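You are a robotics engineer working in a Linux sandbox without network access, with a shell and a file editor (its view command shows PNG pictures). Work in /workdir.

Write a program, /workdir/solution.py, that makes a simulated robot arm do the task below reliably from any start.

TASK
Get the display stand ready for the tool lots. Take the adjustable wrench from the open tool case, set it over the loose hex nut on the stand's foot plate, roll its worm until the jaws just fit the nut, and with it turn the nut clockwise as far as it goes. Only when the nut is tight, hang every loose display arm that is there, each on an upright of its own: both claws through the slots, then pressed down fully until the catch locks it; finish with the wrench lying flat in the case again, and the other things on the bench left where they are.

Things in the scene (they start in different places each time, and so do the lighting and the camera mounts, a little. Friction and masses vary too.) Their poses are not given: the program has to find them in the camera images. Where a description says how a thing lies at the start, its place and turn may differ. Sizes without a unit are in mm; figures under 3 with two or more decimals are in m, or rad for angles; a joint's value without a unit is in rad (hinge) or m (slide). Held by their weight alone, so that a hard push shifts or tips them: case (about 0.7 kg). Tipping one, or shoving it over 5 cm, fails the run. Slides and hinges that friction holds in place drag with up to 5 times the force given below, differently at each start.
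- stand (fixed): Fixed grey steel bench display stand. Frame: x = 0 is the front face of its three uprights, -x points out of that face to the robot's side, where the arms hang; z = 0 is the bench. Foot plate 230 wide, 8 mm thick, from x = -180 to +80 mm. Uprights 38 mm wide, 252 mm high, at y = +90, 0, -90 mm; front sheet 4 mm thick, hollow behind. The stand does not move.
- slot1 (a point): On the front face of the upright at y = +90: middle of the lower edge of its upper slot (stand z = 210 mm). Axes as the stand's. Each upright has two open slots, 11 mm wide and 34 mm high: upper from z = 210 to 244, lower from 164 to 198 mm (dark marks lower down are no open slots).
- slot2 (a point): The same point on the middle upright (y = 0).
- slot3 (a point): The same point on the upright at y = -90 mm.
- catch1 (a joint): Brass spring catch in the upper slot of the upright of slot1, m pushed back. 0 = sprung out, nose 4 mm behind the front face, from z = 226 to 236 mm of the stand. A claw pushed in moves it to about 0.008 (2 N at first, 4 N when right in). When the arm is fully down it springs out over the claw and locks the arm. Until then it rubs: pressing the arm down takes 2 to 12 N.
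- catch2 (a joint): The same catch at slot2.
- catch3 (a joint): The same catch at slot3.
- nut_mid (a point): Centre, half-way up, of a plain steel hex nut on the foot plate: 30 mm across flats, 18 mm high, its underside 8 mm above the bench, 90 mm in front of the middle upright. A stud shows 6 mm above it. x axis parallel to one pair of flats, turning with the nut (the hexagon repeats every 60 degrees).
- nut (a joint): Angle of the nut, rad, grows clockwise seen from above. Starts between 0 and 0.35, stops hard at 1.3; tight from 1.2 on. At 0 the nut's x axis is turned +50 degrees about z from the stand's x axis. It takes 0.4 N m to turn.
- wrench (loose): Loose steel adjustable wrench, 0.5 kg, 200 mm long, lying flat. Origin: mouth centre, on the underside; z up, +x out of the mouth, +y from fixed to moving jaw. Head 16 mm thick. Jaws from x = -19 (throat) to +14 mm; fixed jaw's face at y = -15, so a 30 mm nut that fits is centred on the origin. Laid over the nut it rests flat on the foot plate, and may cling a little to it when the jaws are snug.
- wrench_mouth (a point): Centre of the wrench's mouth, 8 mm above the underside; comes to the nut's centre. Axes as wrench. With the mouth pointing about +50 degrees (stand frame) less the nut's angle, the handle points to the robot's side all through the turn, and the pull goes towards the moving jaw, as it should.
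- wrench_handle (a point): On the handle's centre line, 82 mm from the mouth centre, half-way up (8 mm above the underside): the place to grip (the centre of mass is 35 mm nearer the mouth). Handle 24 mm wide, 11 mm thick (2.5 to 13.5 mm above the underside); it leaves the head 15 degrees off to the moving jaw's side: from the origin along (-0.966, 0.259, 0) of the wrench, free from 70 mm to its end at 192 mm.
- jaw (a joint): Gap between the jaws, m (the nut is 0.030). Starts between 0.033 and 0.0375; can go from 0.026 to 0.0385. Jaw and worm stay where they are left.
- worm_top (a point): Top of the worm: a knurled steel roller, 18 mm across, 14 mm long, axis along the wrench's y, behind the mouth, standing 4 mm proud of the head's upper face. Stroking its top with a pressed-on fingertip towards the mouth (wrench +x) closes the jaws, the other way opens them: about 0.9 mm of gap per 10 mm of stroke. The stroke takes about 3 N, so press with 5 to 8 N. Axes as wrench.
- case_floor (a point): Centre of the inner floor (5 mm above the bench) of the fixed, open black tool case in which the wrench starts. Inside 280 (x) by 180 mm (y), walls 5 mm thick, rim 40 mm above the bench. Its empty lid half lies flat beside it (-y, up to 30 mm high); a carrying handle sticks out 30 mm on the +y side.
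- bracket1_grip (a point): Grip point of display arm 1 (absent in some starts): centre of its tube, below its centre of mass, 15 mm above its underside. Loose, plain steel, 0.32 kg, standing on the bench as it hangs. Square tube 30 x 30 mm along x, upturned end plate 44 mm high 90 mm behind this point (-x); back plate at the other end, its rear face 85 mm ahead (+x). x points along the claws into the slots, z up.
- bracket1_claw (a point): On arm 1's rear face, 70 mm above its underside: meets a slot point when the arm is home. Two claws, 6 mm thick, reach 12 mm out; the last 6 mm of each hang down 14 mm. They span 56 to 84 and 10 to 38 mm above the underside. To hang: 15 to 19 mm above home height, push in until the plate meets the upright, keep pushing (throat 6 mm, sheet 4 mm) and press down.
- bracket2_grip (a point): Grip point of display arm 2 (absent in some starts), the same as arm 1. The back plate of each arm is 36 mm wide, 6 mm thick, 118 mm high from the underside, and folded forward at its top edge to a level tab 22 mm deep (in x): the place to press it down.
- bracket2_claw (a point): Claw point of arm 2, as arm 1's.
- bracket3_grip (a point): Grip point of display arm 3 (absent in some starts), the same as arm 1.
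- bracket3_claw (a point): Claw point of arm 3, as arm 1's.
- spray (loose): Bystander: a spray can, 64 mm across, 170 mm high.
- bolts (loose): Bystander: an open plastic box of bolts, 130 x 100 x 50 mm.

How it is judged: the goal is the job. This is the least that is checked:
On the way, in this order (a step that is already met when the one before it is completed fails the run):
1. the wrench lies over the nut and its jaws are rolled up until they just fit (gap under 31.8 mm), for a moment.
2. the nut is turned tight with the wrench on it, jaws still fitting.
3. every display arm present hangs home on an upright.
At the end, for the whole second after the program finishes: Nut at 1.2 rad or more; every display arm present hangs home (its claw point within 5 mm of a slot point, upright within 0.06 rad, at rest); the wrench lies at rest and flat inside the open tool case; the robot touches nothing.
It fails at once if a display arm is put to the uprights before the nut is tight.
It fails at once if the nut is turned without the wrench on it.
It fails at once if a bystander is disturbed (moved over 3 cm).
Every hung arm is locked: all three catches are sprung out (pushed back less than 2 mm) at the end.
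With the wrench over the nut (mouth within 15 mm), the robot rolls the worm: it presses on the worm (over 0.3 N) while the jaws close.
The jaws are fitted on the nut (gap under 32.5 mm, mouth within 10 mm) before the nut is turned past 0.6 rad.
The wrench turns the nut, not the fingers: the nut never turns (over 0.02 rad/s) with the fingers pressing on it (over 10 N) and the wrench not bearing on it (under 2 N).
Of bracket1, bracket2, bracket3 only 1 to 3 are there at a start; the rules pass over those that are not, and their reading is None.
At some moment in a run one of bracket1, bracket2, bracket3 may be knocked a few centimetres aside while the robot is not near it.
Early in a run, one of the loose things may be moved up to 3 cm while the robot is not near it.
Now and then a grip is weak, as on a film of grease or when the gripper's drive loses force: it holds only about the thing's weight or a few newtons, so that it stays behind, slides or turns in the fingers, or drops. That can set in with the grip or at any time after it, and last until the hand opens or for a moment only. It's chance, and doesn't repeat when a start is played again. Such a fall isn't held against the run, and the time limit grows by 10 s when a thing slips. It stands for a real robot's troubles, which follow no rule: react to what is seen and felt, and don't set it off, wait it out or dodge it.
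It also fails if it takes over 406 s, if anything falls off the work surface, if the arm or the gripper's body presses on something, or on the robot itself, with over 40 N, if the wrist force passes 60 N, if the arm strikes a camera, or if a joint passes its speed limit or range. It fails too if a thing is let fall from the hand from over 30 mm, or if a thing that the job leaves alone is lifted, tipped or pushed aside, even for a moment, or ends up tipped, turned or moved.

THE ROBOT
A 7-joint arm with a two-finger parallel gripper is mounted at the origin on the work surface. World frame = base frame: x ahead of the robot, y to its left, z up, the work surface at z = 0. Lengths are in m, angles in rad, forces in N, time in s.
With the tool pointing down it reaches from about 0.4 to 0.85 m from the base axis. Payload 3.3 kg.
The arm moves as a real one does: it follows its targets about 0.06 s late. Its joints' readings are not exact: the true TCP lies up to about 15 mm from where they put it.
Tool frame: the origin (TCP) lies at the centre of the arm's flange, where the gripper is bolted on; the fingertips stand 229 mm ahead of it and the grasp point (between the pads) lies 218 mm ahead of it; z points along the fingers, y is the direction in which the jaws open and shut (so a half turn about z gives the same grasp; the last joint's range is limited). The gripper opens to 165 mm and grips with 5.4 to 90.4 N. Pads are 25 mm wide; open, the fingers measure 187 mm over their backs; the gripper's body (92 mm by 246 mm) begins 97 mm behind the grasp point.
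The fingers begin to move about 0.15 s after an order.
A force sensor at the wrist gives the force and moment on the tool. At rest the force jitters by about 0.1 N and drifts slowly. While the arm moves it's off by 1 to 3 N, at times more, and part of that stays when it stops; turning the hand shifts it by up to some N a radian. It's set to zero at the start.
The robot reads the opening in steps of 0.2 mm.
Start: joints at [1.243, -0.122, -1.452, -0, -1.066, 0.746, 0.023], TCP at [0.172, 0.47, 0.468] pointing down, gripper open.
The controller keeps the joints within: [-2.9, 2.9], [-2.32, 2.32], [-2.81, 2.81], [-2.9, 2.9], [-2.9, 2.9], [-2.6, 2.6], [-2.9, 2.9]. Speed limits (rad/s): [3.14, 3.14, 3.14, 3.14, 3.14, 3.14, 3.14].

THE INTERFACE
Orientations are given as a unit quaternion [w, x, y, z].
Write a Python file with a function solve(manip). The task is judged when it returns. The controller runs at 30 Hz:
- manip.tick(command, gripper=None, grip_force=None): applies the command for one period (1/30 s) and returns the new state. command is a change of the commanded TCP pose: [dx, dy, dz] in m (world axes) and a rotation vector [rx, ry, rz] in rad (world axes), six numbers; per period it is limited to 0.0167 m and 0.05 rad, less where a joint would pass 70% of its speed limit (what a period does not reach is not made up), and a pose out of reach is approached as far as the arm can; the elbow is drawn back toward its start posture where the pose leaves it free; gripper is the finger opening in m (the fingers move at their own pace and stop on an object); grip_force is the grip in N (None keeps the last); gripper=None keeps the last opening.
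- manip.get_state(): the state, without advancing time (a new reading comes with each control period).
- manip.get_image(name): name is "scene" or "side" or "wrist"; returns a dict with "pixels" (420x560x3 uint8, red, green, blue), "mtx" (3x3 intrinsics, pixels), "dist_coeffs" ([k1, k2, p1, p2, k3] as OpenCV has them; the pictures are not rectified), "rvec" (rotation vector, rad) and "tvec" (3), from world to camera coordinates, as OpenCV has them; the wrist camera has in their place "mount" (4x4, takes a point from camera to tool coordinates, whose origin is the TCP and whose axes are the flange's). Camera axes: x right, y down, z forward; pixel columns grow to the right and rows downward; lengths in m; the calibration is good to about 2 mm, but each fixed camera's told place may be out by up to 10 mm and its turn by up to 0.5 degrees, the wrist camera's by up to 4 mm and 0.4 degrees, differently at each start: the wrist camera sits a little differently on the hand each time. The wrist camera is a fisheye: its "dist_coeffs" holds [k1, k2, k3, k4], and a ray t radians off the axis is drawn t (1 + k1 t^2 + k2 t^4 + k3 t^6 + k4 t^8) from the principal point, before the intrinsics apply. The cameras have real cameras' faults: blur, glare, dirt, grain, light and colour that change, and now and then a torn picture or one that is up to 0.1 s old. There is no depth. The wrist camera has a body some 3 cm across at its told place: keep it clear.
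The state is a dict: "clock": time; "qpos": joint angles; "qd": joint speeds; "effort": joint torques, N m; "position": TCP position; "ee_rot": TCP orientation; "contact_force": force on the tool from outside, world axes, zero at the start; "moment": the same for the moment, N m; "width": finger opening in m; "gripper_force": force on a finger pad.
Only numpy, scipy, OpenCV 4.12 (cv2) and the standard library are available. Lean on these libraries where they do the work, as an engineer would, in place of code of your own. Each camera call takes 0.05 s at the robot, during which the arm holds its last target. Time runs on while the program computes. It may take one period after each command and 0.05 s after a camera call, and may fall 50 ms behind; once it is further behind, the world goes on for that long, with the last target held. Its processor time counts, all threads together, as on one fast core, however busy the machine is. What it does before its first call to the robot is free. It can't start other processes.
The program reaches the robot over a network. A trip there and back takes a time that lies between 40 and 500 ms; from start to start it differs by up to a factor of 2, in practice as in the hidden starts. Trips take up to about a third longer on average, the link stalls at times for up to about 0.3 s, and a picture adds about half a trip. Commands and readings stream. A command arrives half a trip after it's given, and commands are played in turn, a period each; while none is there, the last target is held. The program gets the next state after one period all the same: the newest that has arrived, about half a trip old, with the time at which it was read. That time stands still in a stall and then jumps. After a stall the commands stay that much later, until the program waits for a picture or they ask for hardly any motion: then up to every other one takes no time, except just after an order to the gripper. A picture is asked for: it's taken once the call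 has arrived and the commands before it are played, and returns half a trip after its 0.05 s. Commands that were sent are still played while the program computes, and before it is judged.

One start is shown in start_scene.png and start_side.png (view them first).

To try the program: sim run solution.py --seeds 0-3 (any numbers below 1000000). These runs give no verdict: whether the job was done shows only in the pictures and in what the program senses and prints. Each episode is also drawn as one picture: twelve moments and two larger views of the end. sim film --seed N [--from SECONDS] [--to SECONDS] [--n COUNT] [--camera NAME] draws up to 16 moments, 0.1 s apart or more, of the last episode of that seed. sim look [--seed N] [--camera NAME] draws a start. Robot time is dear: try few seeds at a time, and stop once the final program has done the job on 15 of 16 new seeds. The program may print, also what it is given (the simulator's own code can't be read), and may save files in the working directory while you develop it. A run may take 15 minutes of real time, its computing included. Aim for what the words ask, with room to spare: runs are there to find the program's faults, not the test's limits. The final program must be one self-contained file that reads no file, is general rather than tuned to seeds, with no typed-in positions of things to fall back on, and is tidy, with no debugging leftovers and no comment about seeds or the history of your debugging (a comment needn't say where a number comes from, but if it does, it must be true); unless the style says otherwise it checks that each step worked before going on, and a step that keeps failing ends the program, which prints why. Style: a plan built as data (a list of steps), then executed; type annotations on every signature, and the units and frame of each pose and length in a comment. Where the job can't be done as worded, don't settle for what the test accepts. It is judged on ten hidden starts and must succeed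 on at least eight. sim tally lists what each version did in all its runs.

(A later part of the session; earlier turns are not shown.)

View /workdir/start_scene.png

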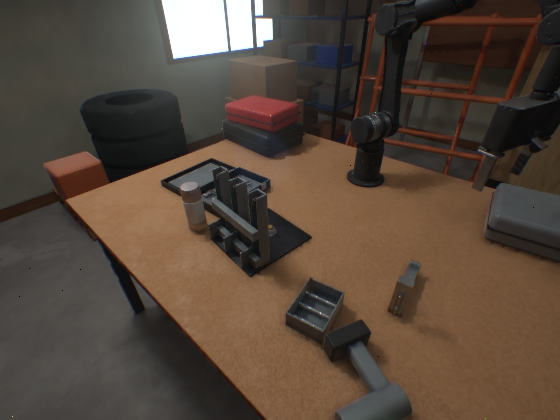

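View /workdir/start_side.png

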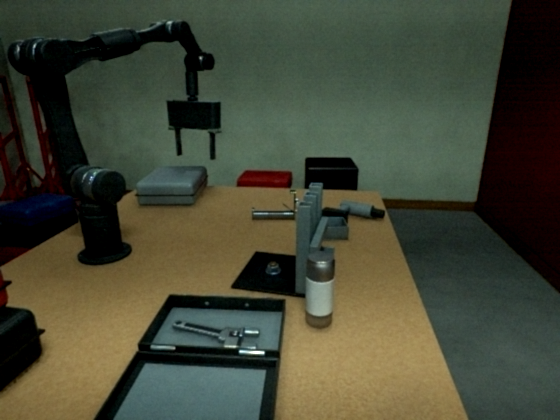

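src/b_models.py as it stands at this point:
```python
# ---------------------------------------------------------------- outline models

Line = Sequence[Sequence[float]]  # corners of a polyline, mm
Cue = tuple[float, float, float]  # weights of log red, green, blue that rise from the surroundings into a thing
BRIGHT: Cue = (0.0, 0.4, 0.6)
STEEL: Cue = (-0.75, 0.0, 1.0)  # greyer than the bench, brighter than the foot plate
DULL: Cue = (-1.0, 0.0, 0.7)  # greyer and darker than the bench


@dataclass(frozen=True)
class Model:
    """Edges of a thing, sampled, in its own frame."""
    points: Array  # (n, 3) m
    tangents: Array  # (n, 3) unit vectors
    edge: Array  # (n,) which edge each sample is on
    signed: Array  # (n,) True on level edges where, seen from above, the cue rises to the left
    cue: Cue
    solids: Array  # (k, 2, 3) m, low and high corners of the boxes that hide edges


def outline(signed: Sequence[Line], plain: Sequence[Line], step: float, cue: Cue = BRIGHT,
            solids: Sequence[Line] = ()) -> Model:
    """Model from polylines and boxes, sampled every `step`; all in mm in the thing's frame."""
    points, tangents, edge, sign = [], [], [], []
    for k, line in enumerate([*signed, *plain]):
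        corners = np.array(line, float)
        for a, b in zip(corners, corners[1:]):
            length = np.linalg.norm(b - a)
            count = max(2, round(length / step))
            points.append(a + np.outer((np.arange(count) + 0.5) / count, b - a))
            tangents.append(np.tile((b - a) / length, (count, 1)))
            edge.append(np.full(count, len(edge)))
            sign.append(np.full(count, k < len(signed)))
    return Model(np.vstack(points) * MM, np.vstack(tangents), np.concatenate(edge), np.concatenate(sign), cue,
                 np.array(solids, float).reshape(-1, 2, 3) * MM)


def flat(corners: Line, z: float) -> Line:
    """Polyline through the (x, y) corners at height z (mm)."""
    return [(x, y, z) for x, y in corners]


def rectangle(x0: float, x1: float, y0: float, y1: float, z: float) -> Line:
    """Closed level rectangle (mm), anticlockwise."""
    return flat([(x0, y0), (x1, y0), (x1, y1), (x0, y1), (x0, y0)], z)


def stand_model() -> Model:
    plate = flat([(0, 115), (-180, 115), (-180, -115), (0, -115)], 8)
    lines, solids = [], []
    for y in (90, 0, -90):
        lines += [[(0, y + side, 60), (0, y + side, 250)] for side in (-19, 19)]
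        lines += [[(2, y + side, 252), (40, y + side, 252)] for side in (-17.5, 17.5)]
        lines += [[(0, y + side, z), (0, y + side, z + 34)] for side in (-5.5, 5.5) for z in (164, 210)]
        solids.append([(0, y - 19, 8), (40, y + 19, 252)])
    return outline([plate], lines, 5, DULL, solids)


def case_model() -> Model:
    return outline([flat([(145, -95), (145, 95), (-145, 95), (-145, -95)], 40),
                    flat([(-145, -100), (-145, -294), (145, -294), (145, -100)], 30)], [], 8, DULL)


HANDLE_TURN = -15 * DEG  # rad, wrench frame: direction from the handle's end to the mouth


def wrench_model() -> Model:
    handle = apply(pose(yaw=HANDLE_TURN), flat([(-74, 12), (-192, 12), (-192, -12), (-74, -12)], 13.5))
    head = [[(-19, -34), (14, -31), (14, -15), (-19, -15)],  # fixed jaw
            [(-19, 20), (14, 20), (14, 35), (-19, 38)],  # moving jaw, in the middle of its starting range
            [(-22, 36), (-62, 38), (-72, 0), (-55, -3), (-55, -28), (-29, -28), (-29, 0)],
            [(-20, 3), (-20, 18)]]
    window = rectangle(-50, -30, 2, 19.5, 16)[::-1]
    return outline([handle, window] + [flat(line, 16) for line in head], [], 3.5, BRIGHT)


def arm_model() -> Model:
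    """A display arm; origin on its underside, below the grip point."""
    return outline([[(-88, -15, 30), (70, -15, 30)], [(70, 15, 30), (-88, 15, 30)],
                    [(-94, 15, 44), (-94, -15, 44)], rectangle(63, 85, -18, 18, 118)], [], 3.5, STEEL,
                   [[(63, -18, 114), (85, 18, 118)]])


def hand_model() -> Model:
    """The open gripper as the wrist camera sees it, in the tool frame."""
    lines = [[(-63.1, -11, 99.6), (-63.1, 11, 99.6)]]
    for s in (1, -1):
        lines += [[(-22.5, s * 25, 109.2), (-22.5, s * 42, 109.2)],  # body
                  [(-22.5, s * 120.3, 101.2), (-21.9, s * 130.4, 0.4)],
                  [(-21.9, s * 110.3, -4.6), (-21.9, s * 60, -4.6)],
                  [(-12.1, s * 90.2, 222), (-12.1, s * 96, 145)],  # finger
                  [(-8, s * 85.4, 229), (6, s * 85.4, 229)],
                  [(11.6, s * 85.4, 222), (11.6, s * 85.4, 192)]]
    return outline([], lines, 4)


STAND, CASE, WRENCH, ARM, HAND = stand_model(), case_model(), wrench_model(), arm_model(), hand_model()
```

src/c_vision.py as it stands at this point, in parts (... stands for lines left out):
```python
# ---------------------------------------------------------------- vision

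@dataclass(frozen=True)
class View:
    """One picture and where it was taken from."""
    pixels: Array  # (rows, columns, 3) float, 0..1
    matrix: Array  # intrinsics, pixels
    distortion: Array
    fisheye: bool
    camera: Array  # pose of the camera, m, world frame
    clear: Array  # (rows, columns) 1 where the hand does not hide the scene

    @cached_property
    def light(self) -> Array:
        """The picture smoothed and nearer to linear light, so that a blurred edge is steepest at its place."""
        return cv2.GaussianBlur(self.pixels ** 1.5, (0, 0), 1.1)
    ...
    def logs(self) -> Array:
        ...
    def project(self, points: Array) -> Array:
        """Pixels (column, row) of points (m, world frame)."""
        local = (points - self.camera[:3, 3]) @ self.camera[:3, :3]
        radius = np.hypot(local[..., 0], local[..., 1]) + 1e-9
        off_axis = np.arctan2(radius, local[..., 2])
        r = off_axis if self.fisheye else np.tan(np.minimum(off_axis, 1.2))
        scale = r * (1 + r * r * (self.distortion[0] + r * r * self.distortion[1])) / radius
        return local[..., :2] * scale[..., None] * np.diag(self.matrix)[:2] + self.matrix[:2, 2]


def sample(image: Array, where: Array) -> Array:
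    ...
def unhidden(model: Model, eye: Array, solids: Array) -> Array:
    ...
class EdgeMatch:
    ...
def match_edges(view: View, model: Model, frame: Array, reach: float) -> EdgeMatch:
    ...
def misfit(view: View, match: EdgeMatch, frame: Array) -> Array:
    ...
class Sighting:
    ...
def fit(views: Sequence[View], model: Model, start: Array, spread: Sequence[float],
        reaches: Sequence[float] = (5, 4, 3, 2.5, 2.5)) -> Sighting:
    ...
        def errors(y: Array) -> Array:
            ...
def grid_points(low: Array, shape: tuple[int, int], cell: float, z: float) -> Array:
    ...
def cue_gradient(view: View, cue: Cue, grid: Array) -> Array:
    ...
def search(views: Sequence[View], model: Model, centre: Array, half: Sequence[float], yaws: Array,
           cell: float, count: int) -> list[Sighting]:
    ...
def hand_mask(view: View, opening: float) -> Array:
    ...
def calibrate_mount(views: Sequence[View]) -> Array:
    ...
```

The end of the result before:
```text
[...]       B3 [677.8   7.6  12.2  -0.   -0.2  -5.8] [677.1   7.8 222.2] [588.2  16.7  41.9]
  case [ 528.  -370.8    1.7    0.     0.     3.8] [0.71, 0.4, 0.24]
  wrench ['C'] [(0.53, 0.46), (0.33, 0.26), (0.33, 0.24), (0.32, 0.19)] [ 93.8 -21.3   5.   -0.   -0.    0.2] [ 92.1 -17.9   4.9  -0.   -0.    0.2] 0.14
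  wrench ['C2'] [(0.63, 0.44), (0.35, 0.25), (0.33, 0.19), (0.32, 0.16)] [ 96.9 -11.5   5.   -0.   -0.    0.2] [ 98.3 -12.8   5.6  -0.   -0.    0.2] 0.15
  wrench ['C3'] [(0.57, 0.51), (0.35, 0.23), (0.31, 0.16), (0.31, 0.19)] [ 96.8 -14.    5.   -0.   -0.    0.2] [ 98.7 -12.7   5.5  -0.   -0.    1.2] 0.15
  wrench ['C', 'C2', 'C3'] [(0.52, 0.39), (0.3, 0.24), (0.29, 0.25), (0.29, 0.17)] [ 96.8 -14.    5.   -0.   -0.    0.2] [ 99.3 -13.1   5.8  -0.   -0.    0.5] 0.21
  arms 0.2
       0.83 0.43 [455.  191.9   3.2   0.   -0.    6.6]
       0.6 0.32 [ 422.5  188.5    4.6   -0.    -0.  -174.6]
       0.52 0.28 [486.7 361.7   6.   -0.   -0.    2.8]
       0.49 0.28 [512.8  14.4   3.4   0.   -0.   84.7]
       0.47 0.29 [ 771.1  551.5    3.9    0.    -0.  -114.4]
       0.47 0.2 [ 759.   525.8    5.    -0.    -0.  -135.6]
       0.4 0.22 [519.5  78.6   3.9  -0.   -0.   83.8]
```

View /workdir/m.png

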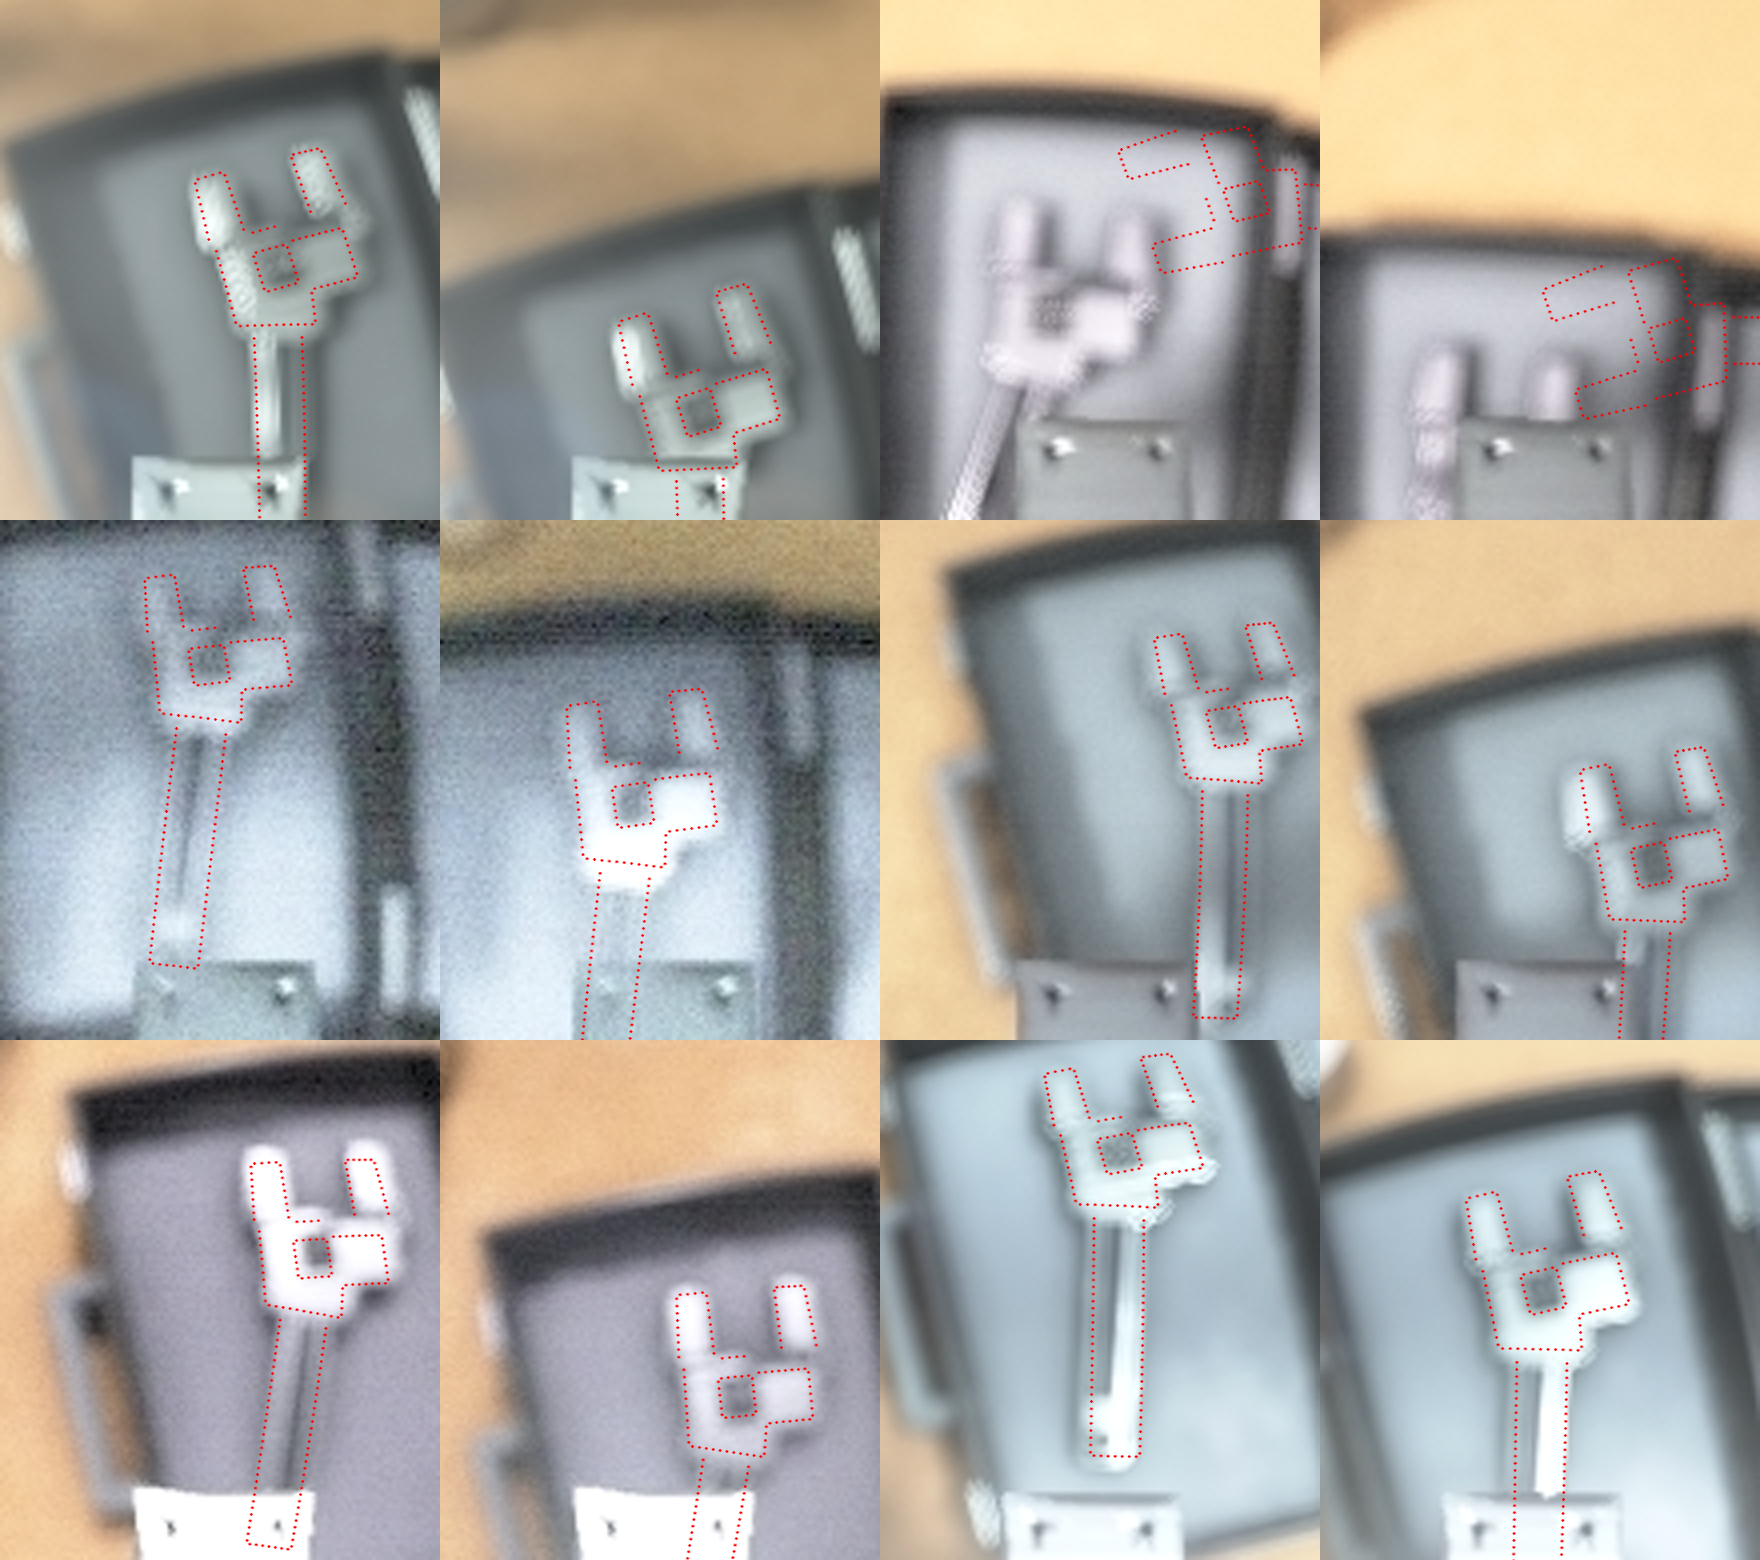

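```bash
cd /workdir; python3 - <<'E'
s=open('src/b_models.py').read()
a=s.index("def stand_model");b=s.index("def case_model")
s=s[:a]+'''PLATE_RIM = flat([(0, 115), (-180, 115), (-180, -115), (0, -115)], 8)


def stand_model() -> Model:
    lines, solids = [PLATE_RIM], []
    for y in (90, 0, -90):
        lines.append([(0, y - 19, 40), (0, y - 19, 252), (0, y + 19, 252), (0, y + 19, 40)])
        lines += [[(0, y + side, 252), (40, y + side, 252)] for side in (-17.5, 17.5)]
        lines += [[(0, y + side, z), (0, y + side, z + 34)] for side in (-5.5, 5.5) for z in (164, 210)]
        solids.append([(0, y - 19, 8), (40, y + 19, 252)])
    return outline([], lines, 5, DULL, solids)


def stud_model() -> Model:
    """Top of the brass stud; origin on the bench below it."""
    turn = np.linspace(0, 2 * np.pi, 13)
    return outline([flat(9 * np.c_[np.cos(turn), np.sin(turn)], 31)], [], 2, BRASS)


'''+s[b:]
s=s.replace("DULL: Cue","BRASS: Cue = (0.7, 0.3, -1.0)\nDULL: Cue")
a=s.index("def wrench_model");b=s.index("def arm_model")
s=s[:a]+'''FIXED_JAW_RIM = flat([(-19, -34), (14, -31), (14, -15), (-19, -15)], 16)


def moving_jaw_rim(gap: float) -> Line:
    """Outline of the moving jaw in the wrench frame, at a gap in mm."""
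    return flat([(-19, gap - 15), (14, gap - 15), (14, gap + 1), (-19, gap + 4)], 16)


def wrench_model(gap: float) -> Model:
    """The wrench with its jaws `gap` mm apart."""
    handle = apply(pose(yaw=HANDLE_TURN), flat([(-76, 12), (-192, 12), (-192, -12), (-76, -12)], 13.5))
    head = flat([(-22, 36), (-64, 38), (-74, 0), (-55, -3), (-55, -28), (-29, -28), (-29, 0)], 16)
    throat = flat([(-20, 3), (-20, 15)], 16)
    window = rectangle(-50, -30, 2, 19.5, 16)[::-1]
    return outline([handle, head, throat, window, FIXED_JAW_RIM, moving_jaw_rim(gap)], [], 3.5, BRIGHT)


'''+s[b:]
s=s.replace("STAND, CASE, WRENCH, ARM, HAND = stand_model(), case_model(), wrench_model(), arm_model(), hand_model()",
"""FOOT_PLATE = outline([PLATE_RIM], [], 5, DULL)
STAND, STUD, CASE, ARM, HAND = stand_model(), stud_model(), case_model(), arm_model(), hand_model()""")
open('src/b_models.py','w').write(s)
E
cat > src/d_robot.py <<'E'
# ---------------------------------------------------------------- robot

PERIOD = 1 / 30  # s
STIFFNESS = 6 / MM  # N/m, of the arm when it presses straight down
UP = np.array([0.0, 0.0, 1.0])
# Hand frame: origin between the fingertips, z up the fingers, x to the camera's side, y along the jaws' travel.
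TOOL_IN_HAND = np.array([[-1, 0, 0, 0], [0, 1, 0, 0], [0, 0, -1, 229 * MM], [0, 0, 0, 1.0]])


def shifted(frame: Array, shift: Array | Sequence[float]) -> Array:
    """The pose moved by `shift` (m, parent axes)."""
    return pose(shift) @ frame


def at_height(frame: Array, z: float) -> Array:
    """The pose moved up or down to the height z (m, parent frame)."""
    return shifted(frame, UP * (z - frame[2, 3]))


class Robot:
    """Moves, feels and looks. All poses are of the hand frame, in m, in the world frame of the joint readings."""

    def __init__(self, manip: Any) -> None:
        self.manip = manip
        self.state = manip.get_state()
        self.goal = self.hand  # the commanded pose
        self.lag = 0.45  # s from a command to the reading that shows it
        self.mount: Array | None = None  # calibrated camera pose, tool frame
        self.watch: Callable[[], None] | None = None  # called on every reading; may raise StepFailed
        self.order: dict[str, float] = {}

    @property
    def hand(self) -> Array:
        """The measured pose."""
        tool = pose(self.state["position"])
        tool[:3, :3] = Rotation.from_quat(self.state["ee_rot"], scalar_first=True).as_matrix()
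        return tool @ inverse(TOOL_IN_HAND)

    @property
    def force(self) -> Array:
        """Force on the hand (N, world axes)."""
        return np.array(self.state["contact_force"])

    def tick(self, goal: Array) -> None:
        old, new = self.goal @ TOOL_IN_HAND, goal @ TOOL_IN_HAND
        turn = cv2.Rodrigues(new[:3, :3] @ old[:3, :3].T)[0].ravel()
        self.state = self.manip.tick(np.r_[new[:3, 3] - old[:3, 3], turn], **self.order)
        self.goal, self.order = goal, {}
        if self.watch:
            self.watch()

    def hold(self, seconds: float) -> Array:
        """Stay put; returns the mean force (N, world axes)."""
        forces = []
        for _ in range(max(1, round(seconds / PERIOD))):
            self.tick(self.goal)
            forces.append(self.force)
        return np.mean(forces, axis=0)

    def settle(self) -> Array:
        """Wait until the readings show the end of the last motion; returns the force then (N, world axes)."""
        done = self.state["clock"] + self.lag
        while self.state["clock"] < done or (np.abs(self.state["qd"]).max() > 0.01 and self.state["clock"] < done + 0.6):
            self.tick(self.goal)
        return self.hold(0.1)

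    def path(self, target: Array, speed: float, least: float = 0.35) -> list[Array]:
        """Poses, one per period, from the goal to `target` at a peak `speed` (m/s), taking `least` s or more."""
        start = self.goal
        shift = target[:3, 3] - start[:3, 3]
        turn = cv2.Rodrigues(target[:3, :3] @ start[:3, :3].T)[0].ravel()
        length, angle = np.linalg.norm(shift), np.linalg.norm(turn)
        seconds = max(least, 1.5 * length / speed, 1.5 * angle / (3 * speed + 0.15), np.sqrt(length / speed))
        count = int(np.ceil(seconds / PERIOD))
        poses = []
        for k in np.arange(1, count + 1) / count:
            share = k * k * (3 - 2 * k)
            between = pose(start[:3, 3] + share * shift)
            between[:3, :3] = cv2.Rodrigues(share * turn)[0] @ start[:3, :3]
            poses.append(between)
        return poses

    def move(self, target: Array, speed: float = 0.35) -> None:
        """Go straight to `target` at a peak `speed` (m/s)."""
        for between in self.path(target, speed):
            self.tick(between)

    def travel(self, target: Array, height: float, speed: float = 0.35) -> None:
        """Go to `target`, crossing the bench with the fingertips at `height` (m) or above."""
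        if self.goal[2, 3] < height - 5 * MM:
            self.move(at_height(self.goal, height), speed)
        if target[2, 3] < height - 5 * MM:
            self.move(at_height(target, height), speed)
        self.move(target, speed)

    def feel(self, direction: Array, distance: float, limit: float, speed: float = 8 * MM,
             lead: float = 4 * MM, zero: Array | None = None) -> Array | None:
        """Creep along `direction` (unit vector, world) for up to `distance` (m), until `limit` (N) pushes back.

        Returns the measured pose at that moment, or None if nothing was met. The command never gets more than
        `lead` (m) ahead of the readings, which bounds the force whatever the link's delay. `zero` is the force
        reading (N) without contact.
        """
        zero = self.settle() if zero is None else zero
        start, origin = self.goal, self.hand[:3, 3]
        gone, patience = 0.0, self.lag + 0.3
        while patience > 0:
            if (zero - self.force) @ direction > limit:
                return self.hand
            step = min(speed * PERIOD, distance - gone)
            if step > 1e-6 and gone - (self.hand[:3, 3] - origin) @ direction < lead:
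                gone, patience = gone + step, self.lag + 0.3
            elif step > 1e-6 and patience < 0.15:
                lead += step
            else:
                patience -= PERIOD
            self.tick(shifted(start, gone * direction))
        return None

    def touch_down(self, distance: float, what: str) -> float:
        """Lower the hand onto `what`, within `distance` (m); returns the fingertips' height there (m)."""
        zero = self.settle()
        self.goal = self.hand
        contact = self.feel(-UP, distance, 3.0, zero=zero)
        if contact is None:
            raise StepFailed(f"did not feel {what}")
        return float(contact[2, 3])

    def fingers(self, opening: float, force: float = 40.0) -> None:
        """Order an opening (m) and a grip force (N) with the next command."""
        self.order = {"gripper": opening, "grip_force": force}

    def await_fingers(self) -> float:
        """Wait until the fingers stand still; returns their opening (m)."""
        self.hold(self.lag + 0.2)
        for _ in range(20):
            before, clock = self.state["width"], self.state["clock"]
            self.hold(0.13)
            if abs(self.state["width"] - before) < 0.3 * MM and self.state["clock"] > clock + 0.06:
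                break
        return float(self.state["width"])

    def snap(self) -> View:
        """A wrist picture from standstill, with its camera pose in the tool frame."""
        self.hold(0.25)
        clock = self.state["clock"]
        image = self.manip.get_image("wrist")
        self.hold(PERIOD)
        self.lag += 0.3 * (np.clip(self.state["clock"] - clock - 0.05, 0.15, 0.9) - self.lag)
        pixels = image["pixels"].astype(np.float32) / 255
        return View(pixels, np.array(image["mtx"]), np.array(image["dist_coeffs"]),
                    np.array(image["mount"]), np.ones(pixels.shape[:2], np.float32))

    def place(self, view: View, hand: Array, opening: float) -> View:
        """A snapped view put into the world frame, given the hand's pose and opening (m) when it was taken."""
        clear = hand_mask(replace(view, camera=self.mount), opening)
        return replace(view, camera=hand @ TOOL_IN_HAND @ self.mount, clear=clear)

    def look(self) -> View:
        """A wrist picture in the world frame. The hand is free, so its offset from the goal is taken up too."""
        view = self.snap()
        self.goal = self.hand
        return self.place(view, self.hand, self.state["width"])


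E
python3 - <<'E'
s=open('/workdir/src/c_vision.py').read()
s=s.replace("    fisheye: bool\n","").replace("r = off_axis if self.fisheye else np.tan(np.minimum(off_axis, 1.2))\n        scale = r *","scale = r *").replace("off_axis = np.arctan2","r = np.arctan2").replace('"""One picture and','"""One picture of the fisheye wrist camera and')
open('/workdir/src/c_vision.py','w').write(s)
E
cat > src/e_job.py <<'E'
# ---------------------------------------------------------------- the job

# Hand poses (m, world) from which the camera sweeps the half of the bench that the arm can reach.
SWEEP = [pose((0.35, y, 0.28)) for y in (0.33, 0.0, -0.3)]
NUT = pose((-90 * MM, 0, 8 * MM))  # stand frame: the wrench's origin when it is on the nut
MOUTH_AT_START = 50 * DEG - 0.175  # rad, stand frame: the flats in the middle of the nut's starting range
MOUTH_WHEN_TIGHT = 50 * DEG - 1.3  # rad, stand frame
WORM = np.array([-40, 11, 20]) * MM  # wrench frame: top of the worm
HANDLE_GRIP = pose(yaw=HANDLE_TURN) @ pose((-88 * MM, 0, 1.2 * MM))  # wrench frame: the hand on the handle
WRENCH_IN_CASE = pose((85 * MM, -22 * MM, 5 * MM))  # case frame: the wrench in the middle of the floor
TUBE_GRIP = pose((-5 * MM, 0, 10 * MM))  # arm frame: the hand on the tube
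UPRIGHTS = (-90 * MM, 0.0, 90 * MM)  # stand frame y
ARM_HOME = np.array([-85, 0, 140]) * MM  # stand frame: origin of an arm at home on the middle upright
TAB_TOP = 258 * MM  # stand frame z of the tab of an arm at home
GRIP_FORCE = 85.0  # N
ALL_YAWS = np.arange(-180, 180, 4) * DEG


def spread(shift: Sequence[float], turn: Sequence[float]) -> tuple[float, ...]:
    """How far a pose may be off, from mm along and degrees about its own axes to m and rad."""
    return (*(np.array(shift) * MM), *(np.array(turn) * DEG))


def desc(T):
    return np.r_[T[:3, 3] * 1e3, Rotation.from_matrix(T[:3, :3]).as_euler('xyz', degrees=True)].round(1)


class Job:
    """What is known about the bench (poses in m, world frame), and the steps that act on it."""

    def __init__(self, robot: Robot) -> None:
        self.robot = robot
        self.stand = self.case = self.wrench = self.nut = np.eye(4)
        self.gap = 35.0  # mm between the wrench's jaws
        self.arms: list[Array] = []  # loose display arms
        self.hung: list[float] = []  # stand frame y (m) of the uprights that carry an arm

    def note(self, *text) -> None:
        print(f"{self.robot.state['clock']:6.1f} s ", *text)

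    def survey(self) -> None:
        robot, shots = self.robot, []
        robot.fingers(0.165)
        for hand in SWEEP:
            robot.travel(hand, 0.24)
            shots.append((robot.snap(), robot.hand, robot.state["width"]))
        robot.mount = calibrate_mount([shot[0] for shot in shots])
        views = [robot.place(*shot) for shot in shots]
        plates = search(views, FOOT_PLATE, np.array([0.65, 0, 0]), (0.25, 0.5), np.arange(-45, 46, 3) * DEG, 5 * MM, 5)
        nearest = lambda thing: [min(views, key=lambda v: apart(v.camera, thing.frame))]
        stand = max((fit(nearest(p), STAND, p.frame, spread((10, 10, 8), (0.3, 0.3, 3))) for p in plates),
                    key=lambda f: f.support)
        centre = np.array([0.55, 0, stand.frame[2, 3]])
        cases = search(views, CASE, centre, (0.3, 0.6), ALL_YAWS, 6 * MM, 5)
        case = max((fit(nearest(c), CASE, c.frame, spread((15, 15, 2), (0.2, 0.2, 3)), (8, 6, 4, 3)) for c in cases),
                   key=lambda f: f.support)
        self.note('mount', desc(robot.mount), 'stand', desc(stand.frame), round(stand.support, 2), 'case', desc(case.frame), round(case.support, 2))
        self.stand, self.case = level(stand.frame), level(case.frame)
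        self.wrench = self.case @ WRENCH_IN_CASE

    def gauge_stand(self) -> None:
        robot = self.robot
        robot.fingers(0.06)
        robot.move(self.stand @ pose((-0.23, 0, 0.18)))
        view = robot.look()
        spot = self.stand @ pose((-0.155, 0, 20 * MM))
        robot.move(spot)
        top = robot.touch_down(30 * MM, "the foot plate")
        robot.move(self.stand @ pose((-0.2, 0, 0.09)))
        seen = fit([view], STAND, at_height(self.stand, top - 8 * MM), spread((5, 5, 1), (0.3, 0.3, 2)))
        self.note('plate', top, desc(seen.frame), round(seen.support, 2))
        self.stand = at_height(level(seen.frame), top - 8 * MM)
        self.case = at_height(self.case, self.stand[2, 3])
        self.wrench = self.case @ WRENCH_IN_CASE

    def find_case(self, view: View) -> None:
        yaws = yaw_of(self.case) + np.arange(-15, 16, 3) * DEG
        guess = search([view], CASE, self.case[:3, 3], (0.05, 0.05), yaws, 4 * MM, 1)[0]
        seen = fit([view], CASE, guess.frame, spread((5, 5, 1), (0.2, 0.2, 2)))
        self.note('case', desc(seen.frame), round(guess.support, 2), round(seen.support, 2))
        self.case = at_height(level(seen.frame), self.case[2, 3])

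    def see_wrench(self, views, guess, half, turn):
        model = wrench_model(self.gap)
        yaws = yaw_of(guess) + np.arange(-turn, turn + 1, 2) * DEG
        found = search(views, model, guess[:3, 3], (half, half), yaws, 2.5 * MM, 2)
        seen = fit(views, model, found[0].frame, spread((2, 2, 0.5), (0.2, 0.2, 1.5)), (3, 2.5, 2))
        self.note('wrench', [round(f.support, 2) for f in found], desc(found[0].frame), desc(seen.frame), round(seen.support, 2))
        return level(seen.frame)

    def grip(self, hand: Array, floor: float, width: float, what: str) -> Array:
        robot = self.robot
        robot.move(at_height(hand, floor + 8 * MM), 0.15)
        touched = robot.touch_down(20 * MM, f"the surface under {what}")
        robot.move(at_height(hand, touched + hand[2, 3] - floor))
        robot.fingers(0.0, GRIP_FORCE)
        opening = robot.await_fingers()
        self.note('gripped', what, round(opening * 1e3, 1), 'floor', round(floor * 1e3, 1), round(touched * 1e3, 1), robot.force.round(1), robot.state['gripper_force'])
        return touched

    def gap_of(self, view, wrench):
        sp = spread((1, 3, 0.01), (0.01, 0.01, 0.01))
        a = fit([view], outline([FIXED_JAW_RIM], [], 2), wrench, sp, (3, 3, 2.5))
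        b = fit([view], outline([moving_jaw_rim(self.gap)], [], 2), wrench, sp, (3, 3, 2.5))
        g = self.gap + ((inverse(a.frame) @ b.frame)[1, 3]) / MM
        self.note('gap', round(g, 2), round(a.support, 2), round(b.support, 2), desc(inverse(wrench) @ a.frame)[:2], desc(inverse(wrench) @ b.frame)[:2])
        return g

    def set_wrench(self) -> None:
        robot = self.robot
        robot.fingers(0.06)
        robot.travel(self.case @ pose((-0.13, 0, 0.11)), 0.1)
        first = robot.look()
        self.find_case(first)
        self.wrench = self.see_wrench([first], self.case @ WRENCH_IN_CASE, 0.04, 26)
        robot.move(self.wrench @ HANDLE_GRIP @ pose((-0.05, 0, 0.055)))
        second = robot.look()
        self.wrench = self.see_wrench([first, second], self.wrench, 0.012, 10)
        hand = self.wrench @ HANDLE_GRIP
        robot.move(shifted(hand, UP * 0.05))
        floor = self.grip(hand, self.wrench[2, 3], 0.024, "the wrench")
        self.case = at_height(self.case, floor - 5 * MM)
        held = inverse(HANDLE_GRIP)
        robot.move(shifted(robot.goal, UP * 0.055), 0.15)
        view = robot.look()
        seen = fit([view], wrench_model(self.gap), robot.hand @ held, spread((4, 1.5, 1), (0.2, 0.2, 0.5)), (4, 3, 2.5))
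        self.note('in hand', desc(HANDLE_GRIP @ inverse(robot.hand) @ seen.frame), round(seen.support, 2), robot.force.round(1), robot.state['moment'].round(2))
        self.gap_of(view, seen.frame)
        self.nut = self.stand @ NUT
        on = self.nut @ pose(yaw=MOUTH_AT_START)
        ready = on @ pose((-42 * MM, -2.3 * MM, 4 * MM))
        robot.travel(ready @ inverse(held), robot.goal[2, 3], 0.2)
        view = robot.look()
        seen = fit([view], wrench_model(self.gap), robot.hand @ held, spread((4, 1.5, 1), (0.2, 0.2, 0.5)), (4, 3, 2.5))
        self.note('in hand', desc(HANDLE_GRIP @ inverse(robot.hand) @ seen.frame), round(seen.support, 2), robot.force.round(1), robot.state['moment'].round(2))
        self.gap_of(view, seen.frame)
        held = inverse(robot.hand) @ seen.frame
        stud = fit([view], STUD, self.nut @ pose((0, 0, -8 * MM)), spread((4, 4, 0.1), (0.01, 0.01, 0.01)), (5, 4, 3))
        self.note('stud', desc(inverse(self.nut) @ stud.frame), round(stud.support, 2))
        self.nut = at_height(level(stud.frame), self.nut[2, 3])
        on = self.nut @ pose(yaw=MOUTH_AT_START)
        robot.move(level(on @ pose((-35 * MM, -2.3 * MM, 4 * MM)) @ inverse(held)))
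        contact = robot.feel(on[:3, 0], 48 * MM, 5.0, 15 * MM, 9 * MM)
        self.note('slid', None if contact is None else desc(inverse(on) @ contact @ held), robot.force.round(1))
        robot.move(at_height(level(contact) @ pose((-1.5 * MM, 0, 0)), on[2, 3] + 1.2 * MM))
        robot.settle()
        self.wrench = at_height(level(robot.hand @ held), on[2, 3])
        robot.fingers(0.05)
        robot.await_fingers()
        robot.move(shifted(robot.goal, UP * 0.04))

    def look_at_head(self):
        robot = self.robot
        robot.move(self.nut @ pose(yaw=20 * DEG) @ pose((-0.125, 0, 0.035)))
        view = robot.look()
        seen = fit([view], wrench_model(self.gap), self.wrench, spread((1.5, 1.5, 0.3), (0.1, 0.1, 3)), (4, 3, 2.5))
        self.note('head', desc(inverse(self.nut) @ seen.frame), round(seen.support, 2))
        self.wrench = level(seen.frame)
        self.gap = float(np.clip(self.gap_of(view, self.wrench), 30, 38))

    def roll_worm(self) -> None:
        robot = self.robot
        robot.fingers(0.0, 60)
        self.look_at_head()
        for batch in range(4):
            heading = yaw_of(self.stand) + 22 * DEG
            top = apply(self.wrench, WORM)
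            along = self.wrench[:3, 0]
            start, end = pose(top - 7 * MM * along, heading), pose(top + 10 * MM * along, heading)
            robot.move(shifted(start, UP * 0.03))
            robot.move(shifted(start, UP * 4 * MM))
            if batch == 0:
                z = robot.touch_down(10 * MM, "the worm")
                self.note('worm', z - top[2])
                depth = 0.8 * MM
                robot.move(at_height(start, z + 3 * MM))
            zero = robot.settle()
            for _ in range(2):
                forces = []
                for target, speed in ((at_height(start, z - depth), 0.02), (at_height(end, z - depth), 0.02), (at_height(end, z + 3 * MM), 0.1), (at_height(start, z + 3 * MM), 0.1)):
                    for p in robot.path(target, speed):
                        robot.tick(p)
                        forces.append(robot.force - zero)
                forces = np.array(forces)
                on = forces[forces[:, 2] > 1.5]
                press = np.median(on[:, 2]) if len(on) > 8 else 0
                self.note('stroke', round(depth * 1e3, 2), forces[::4, 2].round(0), (forces[::4] @ along).round(0))
                depth += 0.7 * (7 - press) / STIFFNESS
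            robot.move(shifted(robot.goal, UP * 0.015))
            self.look_at_head()

    def turn_nut(self) -> None:
        robot = self.robot

        def pusher(mouth):
            handle = mouth + HANDLE_TURN
            return pose(apply(self.nut @ pose(yaw=handle), (-0.15, -22 * MM, 2.5 * MM)), yaw_of(self.stand) + 0.4 * handle)
        mouth = wrap(yaw_of(self.wrench) - yaw_of(self.stand)) + 6 * DEG
        robot.travel(pusher(mouth), self.nut[2, 3] + 0.04)
        zero = robot.settle()
        log = []
        while mouth > MOUTH_WHEN_TIGHT - 20 * DEG:
            mouth -= 11 * DEG * PERIOD if mouth > MOUTH_WHEN_TIGHT + 6 * DEG else 5 * DEG * PERIOD
            robot.tick(pusher(mouth))
            push = np.linalg.norm((robot.force - zero)[:2])
            log.append((mouth / DEG, push, robot.force[2] - zero[2]))
            if push > 22:
                break
        self.note('turn', np.array(log)[::8].T.round(1))
        robot.move(pusher(MOUTH_WHEN_TIGHT + 6 * DEG), 0.1)
        robot.move(shifted(robot.goal, UP * 0.04))
        robot.fingers(0.06)
        self.wrench = self.nut @ pose(yaw=MOUTH_WHEN_TIGHT)
        robot.move(self.wrench @ HANDLE_GRIP @ pose((-0.05, 0, 0.045)))
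        self.wrench = self.see_wrench([robot.look()], self.wrench, 0.01, 20)
        self.note('turned', desc(inverse(self.nut) @ self.wrench))

    def return_wrench(self) -> None:
        robot = self.robot
        hand = self.wrench @ HANDLE_GRIP
        robot.move(shifted(hand, UP * 0.035))
        self.grip(hand, self.wrench[2, 3], 0.024, "the wrench")
        robot.move(shifted(robot.goal, UP * 1.5 * MM - self.wrench[:3, 0] * 0.028), 0.04)
        robot.move(shifted(robot.goal, UP * 0.055), 0.15)
        target = self.case @ WRENCH_IN_CASE @ HANDLE_GRIP
        robot.move(at_height(target, robot.goal[2, 3]), 0.2)
        view = robot.look()
        self.find_case(view)
        seen = fit([view], wrench_model(self.gap), robot.hand @ inverse(HANDLE_GRIP), spread((4, 1.5, 1), (0.2, 0.2, 0.5)), (4, 3, 2.5))
        self.note('in hand', desc(HANDLE_GRIP @ inverse(robot.hand) @ seen.frame), round(seen.support, 2), robot.force.round(1), robot.state['moment'].round(2))
        target = self.case @ WRENCH_IN_CASE @ HANDLE_GRIP
        robot.move(shifted(target, UP * 5 * MM), 0.12)
        z = robot.touch_down(12 * MM, "the case floor")
        robot.move(at_height(target, z))
        robot.fingers(0.06)
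        robot.await_fingers()
        robot.move(shifted(robot.goal, UP * 0.06))
        robot.move(self.case @ pose((-0.13, 0, 0.11)))
        self.wrench = self.see_wrench([robot.look()], self.case @ WRENCH_IN_CASE, 0.03, 20)

    def find_arms(self) -> None:
        robot, views = self.robot, []
        for y in (0.2, 0.4):
            robot.travel(pose((0.34, y, 0.24)), 0.2)
            views.append(robot.look())
        found = search(views, ARM, np.array([0.55, 0.3, self.stand[2, 3]]), (0.25, 0.35), ALL_YAWS, 4 * MM, 10)
        self.note('arms', [(round(f.support, 2), *desc(f.frame)[[0, 1, 5]].tolist()) for f in found])
        self.arms = []
        for f in found:
            if f.support > 0.6 and all(abs((inverse(a) @ f.frame)[1, 3]) > 0.028 for a in self.arms):
                self.arms.append(f.frame)
        self.arms.sort(key=lambda a: a[1, 3])

    def hang_arms(self) -> None:
        robot = self.robot
        for arm, y in zip(self.arms, UPRIGHTS):
            robot.fingers(0.062)
            robot.travel(arm @ pose((-0.13, 0, 0.14)), 0.14)
            view = robot.look()
            found = search([view], ARM, arm[:3, 3], (0.045, 0.045), yaw_of(arm) + np.arange(-40, 41, 2) * DEG, 3 * MM, 2)
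            seen = fit([view], ARM, found[0].frame, spread((3, 3, 0.5), (0.1, 0.1, 2)), (3, 2.5, 2))
            self.note('arm', [round(f.support, 2) for f in found], desc(found[0].frame), desc(seen.frame), round(seen.support, 2))
            arm = level(seen.frame)
            hand = arm @ TUBE_GRIP
            robot.move(shifted(hand, UP * 0.06))
            self.grip(hand, arm[2, 3], 0.03, "the arm")
            held = inverse(TUBE_GRIP)
            ready = self.stand @ pose(ARM_HOME + (-28 * MM, y, 17 * MM))
            robot.move(at_height(robot.goal, (ready @ TUBE_GRIP)[2, 3]), 0.2)
            here = inverse(self.stand) @ robot.goal
            robot.move(self.stand @ pose((min(here[0, 3], -0.13), max(here[1, 3], 0.17), here[2, 3])), 0.2)
            robot.move(ready @ TUBE_GRIP, 0.2)
            view = robot.look()
            seen = fit([view], ARM, robot.hand @ held, spread((4, 1, 0.5), (0.3, 0.3, 0.5)), (5, 4, 3, 2.5))
            self.note('in hand', desc(TUBE_GRIP @ inverse(robot.hand) @ seen.frame), round(seen.support, 2), robot.force.round(1), robot.state['moment'].round(2))
            held = inverse(robot.hand) @ seen.frame
            stand = fit([view], STAND, self.stand, spread((4, 3, 1), (0.3, 0.3, 0.7)))
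            slot = inverse(self.stand) @ stand.frame @ pose((0, y, 0.2))
            self.note('stand', desc(slot), round(stand.support, 2))
            home = self.stand @ pose(ARM_HOME + (slot[0, 3], slot[1, 3], 0))
            claw = apply(held, (0.09, 0, 0.047)) - apply(inverse(TUBE_GRIP), (0.09, 0, 0.047))
            claw[2] = 0
            seat = home @ TUBE_GRIP @ pose(-claw)
            robot.move(seat @ pose((-20 * MM, 0, 17 * MM)))
            zero = robot.settle()
            contact = robot.feel(home[:3, 0], 35 * MM, 7.0, 12 * MM, 9 * MM, zero)
            f = robot.settle() - zero
            self.note('pushed', None if contact is None else desc(inverse(seat) @ contact), desc(inverse(seat) @ robot.hand), desc(inverse(seat) @ robot.goal), f.round(1))
            if (inverse(seat) @ robot.hand)[0, 3] < -6 * MM:
                raise StepFailed('blocked')
            contact = robot.feel(-UP, 21 * MM, 14.0, 12 * MM, 5 * MM, zero)
            f = robot.settle() - zero
            self.note('lowered', None if contact is None else desc(inverse(seat) @ contact), desc(inverse(seat) @ robot.hand), desc(inverse(seat) @ robot.goal), f.round(1))
            robot.move(level(robot.hand))
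            robot.fingers(0.055)
            robot.await_fingers()
            tab = self.stand @ pose((slot[0, 3] - 13 * MM, slot[1, 3], TAB_TOP))
            robot.move(at_height(robot.goal, tab[2, 3] + 0.03))
            robot.fingers(0.01)
            robot.move(shifted(tab, UP * 0.025))
            robot.move(shifted(tab, UP * 0.012))
            contact = robot.feel(-UP, 25 * MM, 22.0, 10 * MM, 6 * MM)
            self.note('pressed', None if contact is None else desc(inverse(tab) @ contact))
            robot.move(shifted(tab, UP * 0.035))
            robot.move(robot.goal @ pose((-0.1, 0.03, 0)))
            robot.look()
            robot.move(at_height(self.stand @ pose((-0.25, 0.2, 0)), robot.goal[2, 3]))


def solve(manip: Any) -> None:
    job = Job(Robot(manip))
    for step in (job.survey, job.gauge_stand, job.set_wrench, job.roll_worm, job.turn_nut, job.return_wrench, job.find_arms, job.hang_arms):
        step()
E
cat > rec.txt <<'E'


import pickle as _pk, traceback as _tb, time as _tm
np.set_printoptions(suppress=True, linewidth=220)
_solve = solve
class _Rec:
    def __init__(s, m): s.m, s.log, s.ims = m, [], []
    def get_state(s): return s.m.get_state()
    def tick(s, c, **k):
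        st = s.m.tick(c, **k); s.log.append((np.array(c), k, st)); return st
    def get_image(s, n):
        im = s.m.get_image(n); s.ims.append((n, im, len(s.log))); return im
def solve(manip):
    r = _Rec(manip)
    try: _solve(r)
    except Exception: print(_tb.format_exc())
    finally: _pk.dump((r.ims, r.log), open('/workdir/d/run_%d.pkl' % (_tm.time() * 1e3), 'wb'))
E
cat > run.sh <<'E'
#!/bin/bash
# build solution.py and the recording copy dev.py, then run the given seeds one after another
cd /workdir; cat src/[a-z]_*.py > solution.py; cat solution.py rec.txt > dev.py
for s in "$@"; do sim run dev.py --seeds $s > d/out$s.txt 2>&1; f=$(ls -t d/run_*.pkl 2>/dev/null | head -1); [ -n "$f" ] && mv $f d/r$s.pkl; cat d/out$s.txt; done
E
chmod +x run.sh; time ./run.sh 9
```

```text
seed 9: stopped at 88.98 s: the force at the wrist passed 60 N (88.98 s, 0.37 s of it while the program computed)
  peaks (forces smoothed over 0.04 s; joint_speed as a share of its limit): {'wrist_N': 60.84, 'joint_speed': 0.4}
  printed:
       6.2 s  mount [-69.9   6.   19.4 -12.5  -0.2 -89.9] stand [679.5 -38.5   7.6  -0.2  -0.1   4.7] 0.65 case [ 485.5 -398.4    3.2    0.2    0.     4.9] 0.66
      13.2 s  plate 0.014959486268659422 [677.6 -40.8   7.   -0.4  -0.2   4.9] 0.62
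      15.6 s  case [ 482.3 -400.6    6.     0.1    0.     5.3] 0.91 0.53
      15.6 s  wrench [0.57, 0.31] [ 571.5 -417.2   12.     0.     0.     5.3] [ 570.5 -417.7   12.     0.    -0.     6.1] 0.53
      16.8 s  wrench [0.52] [ 571.  -417.2   12.     0.     0.     6.1] [ 569.8 -417.4   12.    -0.     0.     6.3] 0.53
      20.8 s  gripped the wrench 23.6 floor 12.0 12.8 [-1.5 -1.1 -2.3] 83.61613763834612
      22.1 s  in hand [ 3.2  0.3  0.  -0.   0.   0.1] 0.23 [-0.4 -0.1 -5.8] [ 0.    0.26 -0.01]
      22.1 s  gap 34.41 0.51 0.06 [0.4 0.6] [-0.3 -0. ]
      25.5 s  in hand [ 2.4  0.4 -0.  -0.   0.   0. ] 0.39 [-0.5 -0.2 -5.4] [-0.14  0.22 -0.01]
      25.5 s  gap 34.98 0.38 0.37 [0.2 0.2] [0.1 0.2]
      25.5 s  stud [-0.5 -0.6 -8.   0.   0.  -0. ] 0.71
      29.5 s  slid [ 2.9 -2.4  4.   0.   0.3 -0. ] [-5.2 -4.1 -3.6]
      32.8 s  head [ 3.9  1.4  0.  -0.   0.  38.7] 0.31
      32.8 s  gap 36.75 0.51 0.56 [ 0.2 -0.2] [0.  1.6]
      35.1 s  worm -0.000406210605131109
      38.5 s  stroke 0.8 [ 0.  0.  0.  0.  0. -0.  0.  1.  8.  9. 11. 11. 10. 11. 11. 11.  9.  3.  1.  0.] [-0.  0.  0.  0. -0.  0.  0.  1.  0. -2. -3. -4. -4. -4. -4. -4. -4. -2.  1.  0.]
      41.0 s  stroke 0.39 [ 0.  0.  0.  1.  0. -0.  0.  6.  6.  7.  8.  8.  9.  8.  8.  8.  5. -0.  0.] [ 1.  1.  1. -0.  1.  0.  0.  0. -2. -3. -4. -4. -4. -4. -4. -4. -3.  0.  1.]
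      42.6 s  head [ 3.4  1.6  0.  -0.   0.  38.8] 0.37
      42.6 s  gap 37.77 0.42 0.5 [-0.1  0.1] [-0.2  1.1]
      46.6 s  stroke 0.28 [ 0. -0. -0.  0.  1.  2.  4.  9. 11. 14. 15. 17. 17. 17. 17. 17. 14. 10.  6.  3.] [ 0.  0.  0. -0.  0.  0.  0. -0. -1. -2. -5. -7. -6. -5. -6. -5. -5. -4. -4.  2.]
      49.1 s  stroke -0.49 [ 1.  0.  1.  0.  0.  1.  1.  5.  7.  9. 10.  9.  9.  9.  9.  7. -0.  1.  0.] [-0. -0. -3. -0.  0.  0.  0. -0. -4. -6. -5. -5. -5. -5. -5. -5. -1. -1.  1.]
      50.6 s  head [ 4.   2.8  0.1  0.   0.  38.1] 0.42
      50.6 s  gap 39.18 0.44 0.63 [ 0.2 -0.3] [0.3 1.1]
      54.6 s  stroke -0.7 [ 0.  0.  0. -0.  0. -0.  3.  7.  9.  9. 10. 11. 12. 13. 13. 13. 10.  3.  0.] [-0.  0. -0.  0.  0.  0.  0. -0. -1. -3. -4. -7. -6. -6. -6. -6. -6. -3.  1.]
      57.0 s  stroke -1.11 [ 1. -1. -0. -0. -1. -0.  0.  3.  4.  3.  4.  3.  2.  2.  1. -0. -0. -0.  0.] [ 1.  0. -3. -0. -0.  0.  0. -0. -3. -2. -2. -2. -2. -2. -1. -0.  2.  0. -0.]
      58.7 s  head [ 4.6  2.8  0.1  0.   0.  39. ] 0.38
      58.7 s  gap 39.54 0.49 0.59 [ 0.4 -1.3] [-0.1  0.3]
      62.7 s  stroke -0.62 [ 0.  0.  0.  1.  0.  0.  1.  6.  7.  9. 10. 12. 12. 12. 12. 12.  9.  4. -0. -0.] [-0. -0. -0. -0. -1. -1. -0. -1. -1. -3. -5. -7. -7. -6. -7. -6. -6. -3. -0.  2.]
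      65.1 s  stroke -1.01 [ 0. -1. -1.  0. -0.  0.  0.  3.  4.  2.  3.  3.  2.  1.  1.  1.  1.  1. -0.] [ 1. -1. -1. -1. -1. -0. -0. -2. -3. -3. -2. -2. -2. -2. -1. -1. -0. -1. -0.]
      66.8 s  head [ 4.6  3.6  0.1 -0.   0.  38.8] 0.41
      66.8 s  gap 39.54 0.3 0.64 [ 0.4 -0.8] [-0.2  0.8]
      79.4 s  turn [[ 44.4  41.5  38.6  35.6  32.7  29.8  26.8  23.9  21.   18.   15.1  12.2   9.2   6.3   3.4   0.4  -2.5  -5.4  -8.4 -11.3 -14.2 -17.2 -19.3 -20.6 -22.  -23.3 -24.6 -26.  -27.3 -28.6 -30.  -31.3 -32.6 -34.  -35.3 -36.6
      -38.  -39.3 -40.6 -42.  -43.3 -44.6]
     [  0.1   1.3   1.1   1.9   1.6   1.8   4.4   6.    7.7   7.3   7.9   8.    7.4   9.    9.3  10.4  10.    9.6   9.2  10.   10.6  12.2  12.6  12.   11.9  12.5  12.8  12.9  12.9  13.5  12.6  12.   13.   12.4  12.6  13.
       13.7  13.6  14.6  14.4  14.5  14.9]
     [  0.1  -0.4  -1.9  -0.9  -0.9  -2.9  -2.1  -2.3  -2.2  -2.3  -1.7  -1.7  -2.9  -2.1  -2.4  -2.5  -2.1  -2.1  -1.6  -1.1   0.2   2.7   2.4   1.8   2.2   2.6   4.    4.2   3.8   4.2   3.    2.8   4.1   4.2   4.5   4.9
        5.6   5.9   5.9   6.9   7.1   8.3]]
      82.1 s  wrench [0.46] [590.  -49.2  15.    0.    0.  -37.5] [589.3 -51.4  15.    0.    0.  -37.9] 0.44
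      82.1 s  turned [  1.6  -2.4   0.    0.    0.  -42.9]
      86.0 s  gripped the wrench 23.9 floor 15.0 15.1 [-1.1 -1.9 -0.1] 86.05568953717011
seed 9 drawn, picture: /workdir/pics/film_9_9.png
1 run

real	1m16.894s
user	0m0.042s
sys	0m0.004s
```

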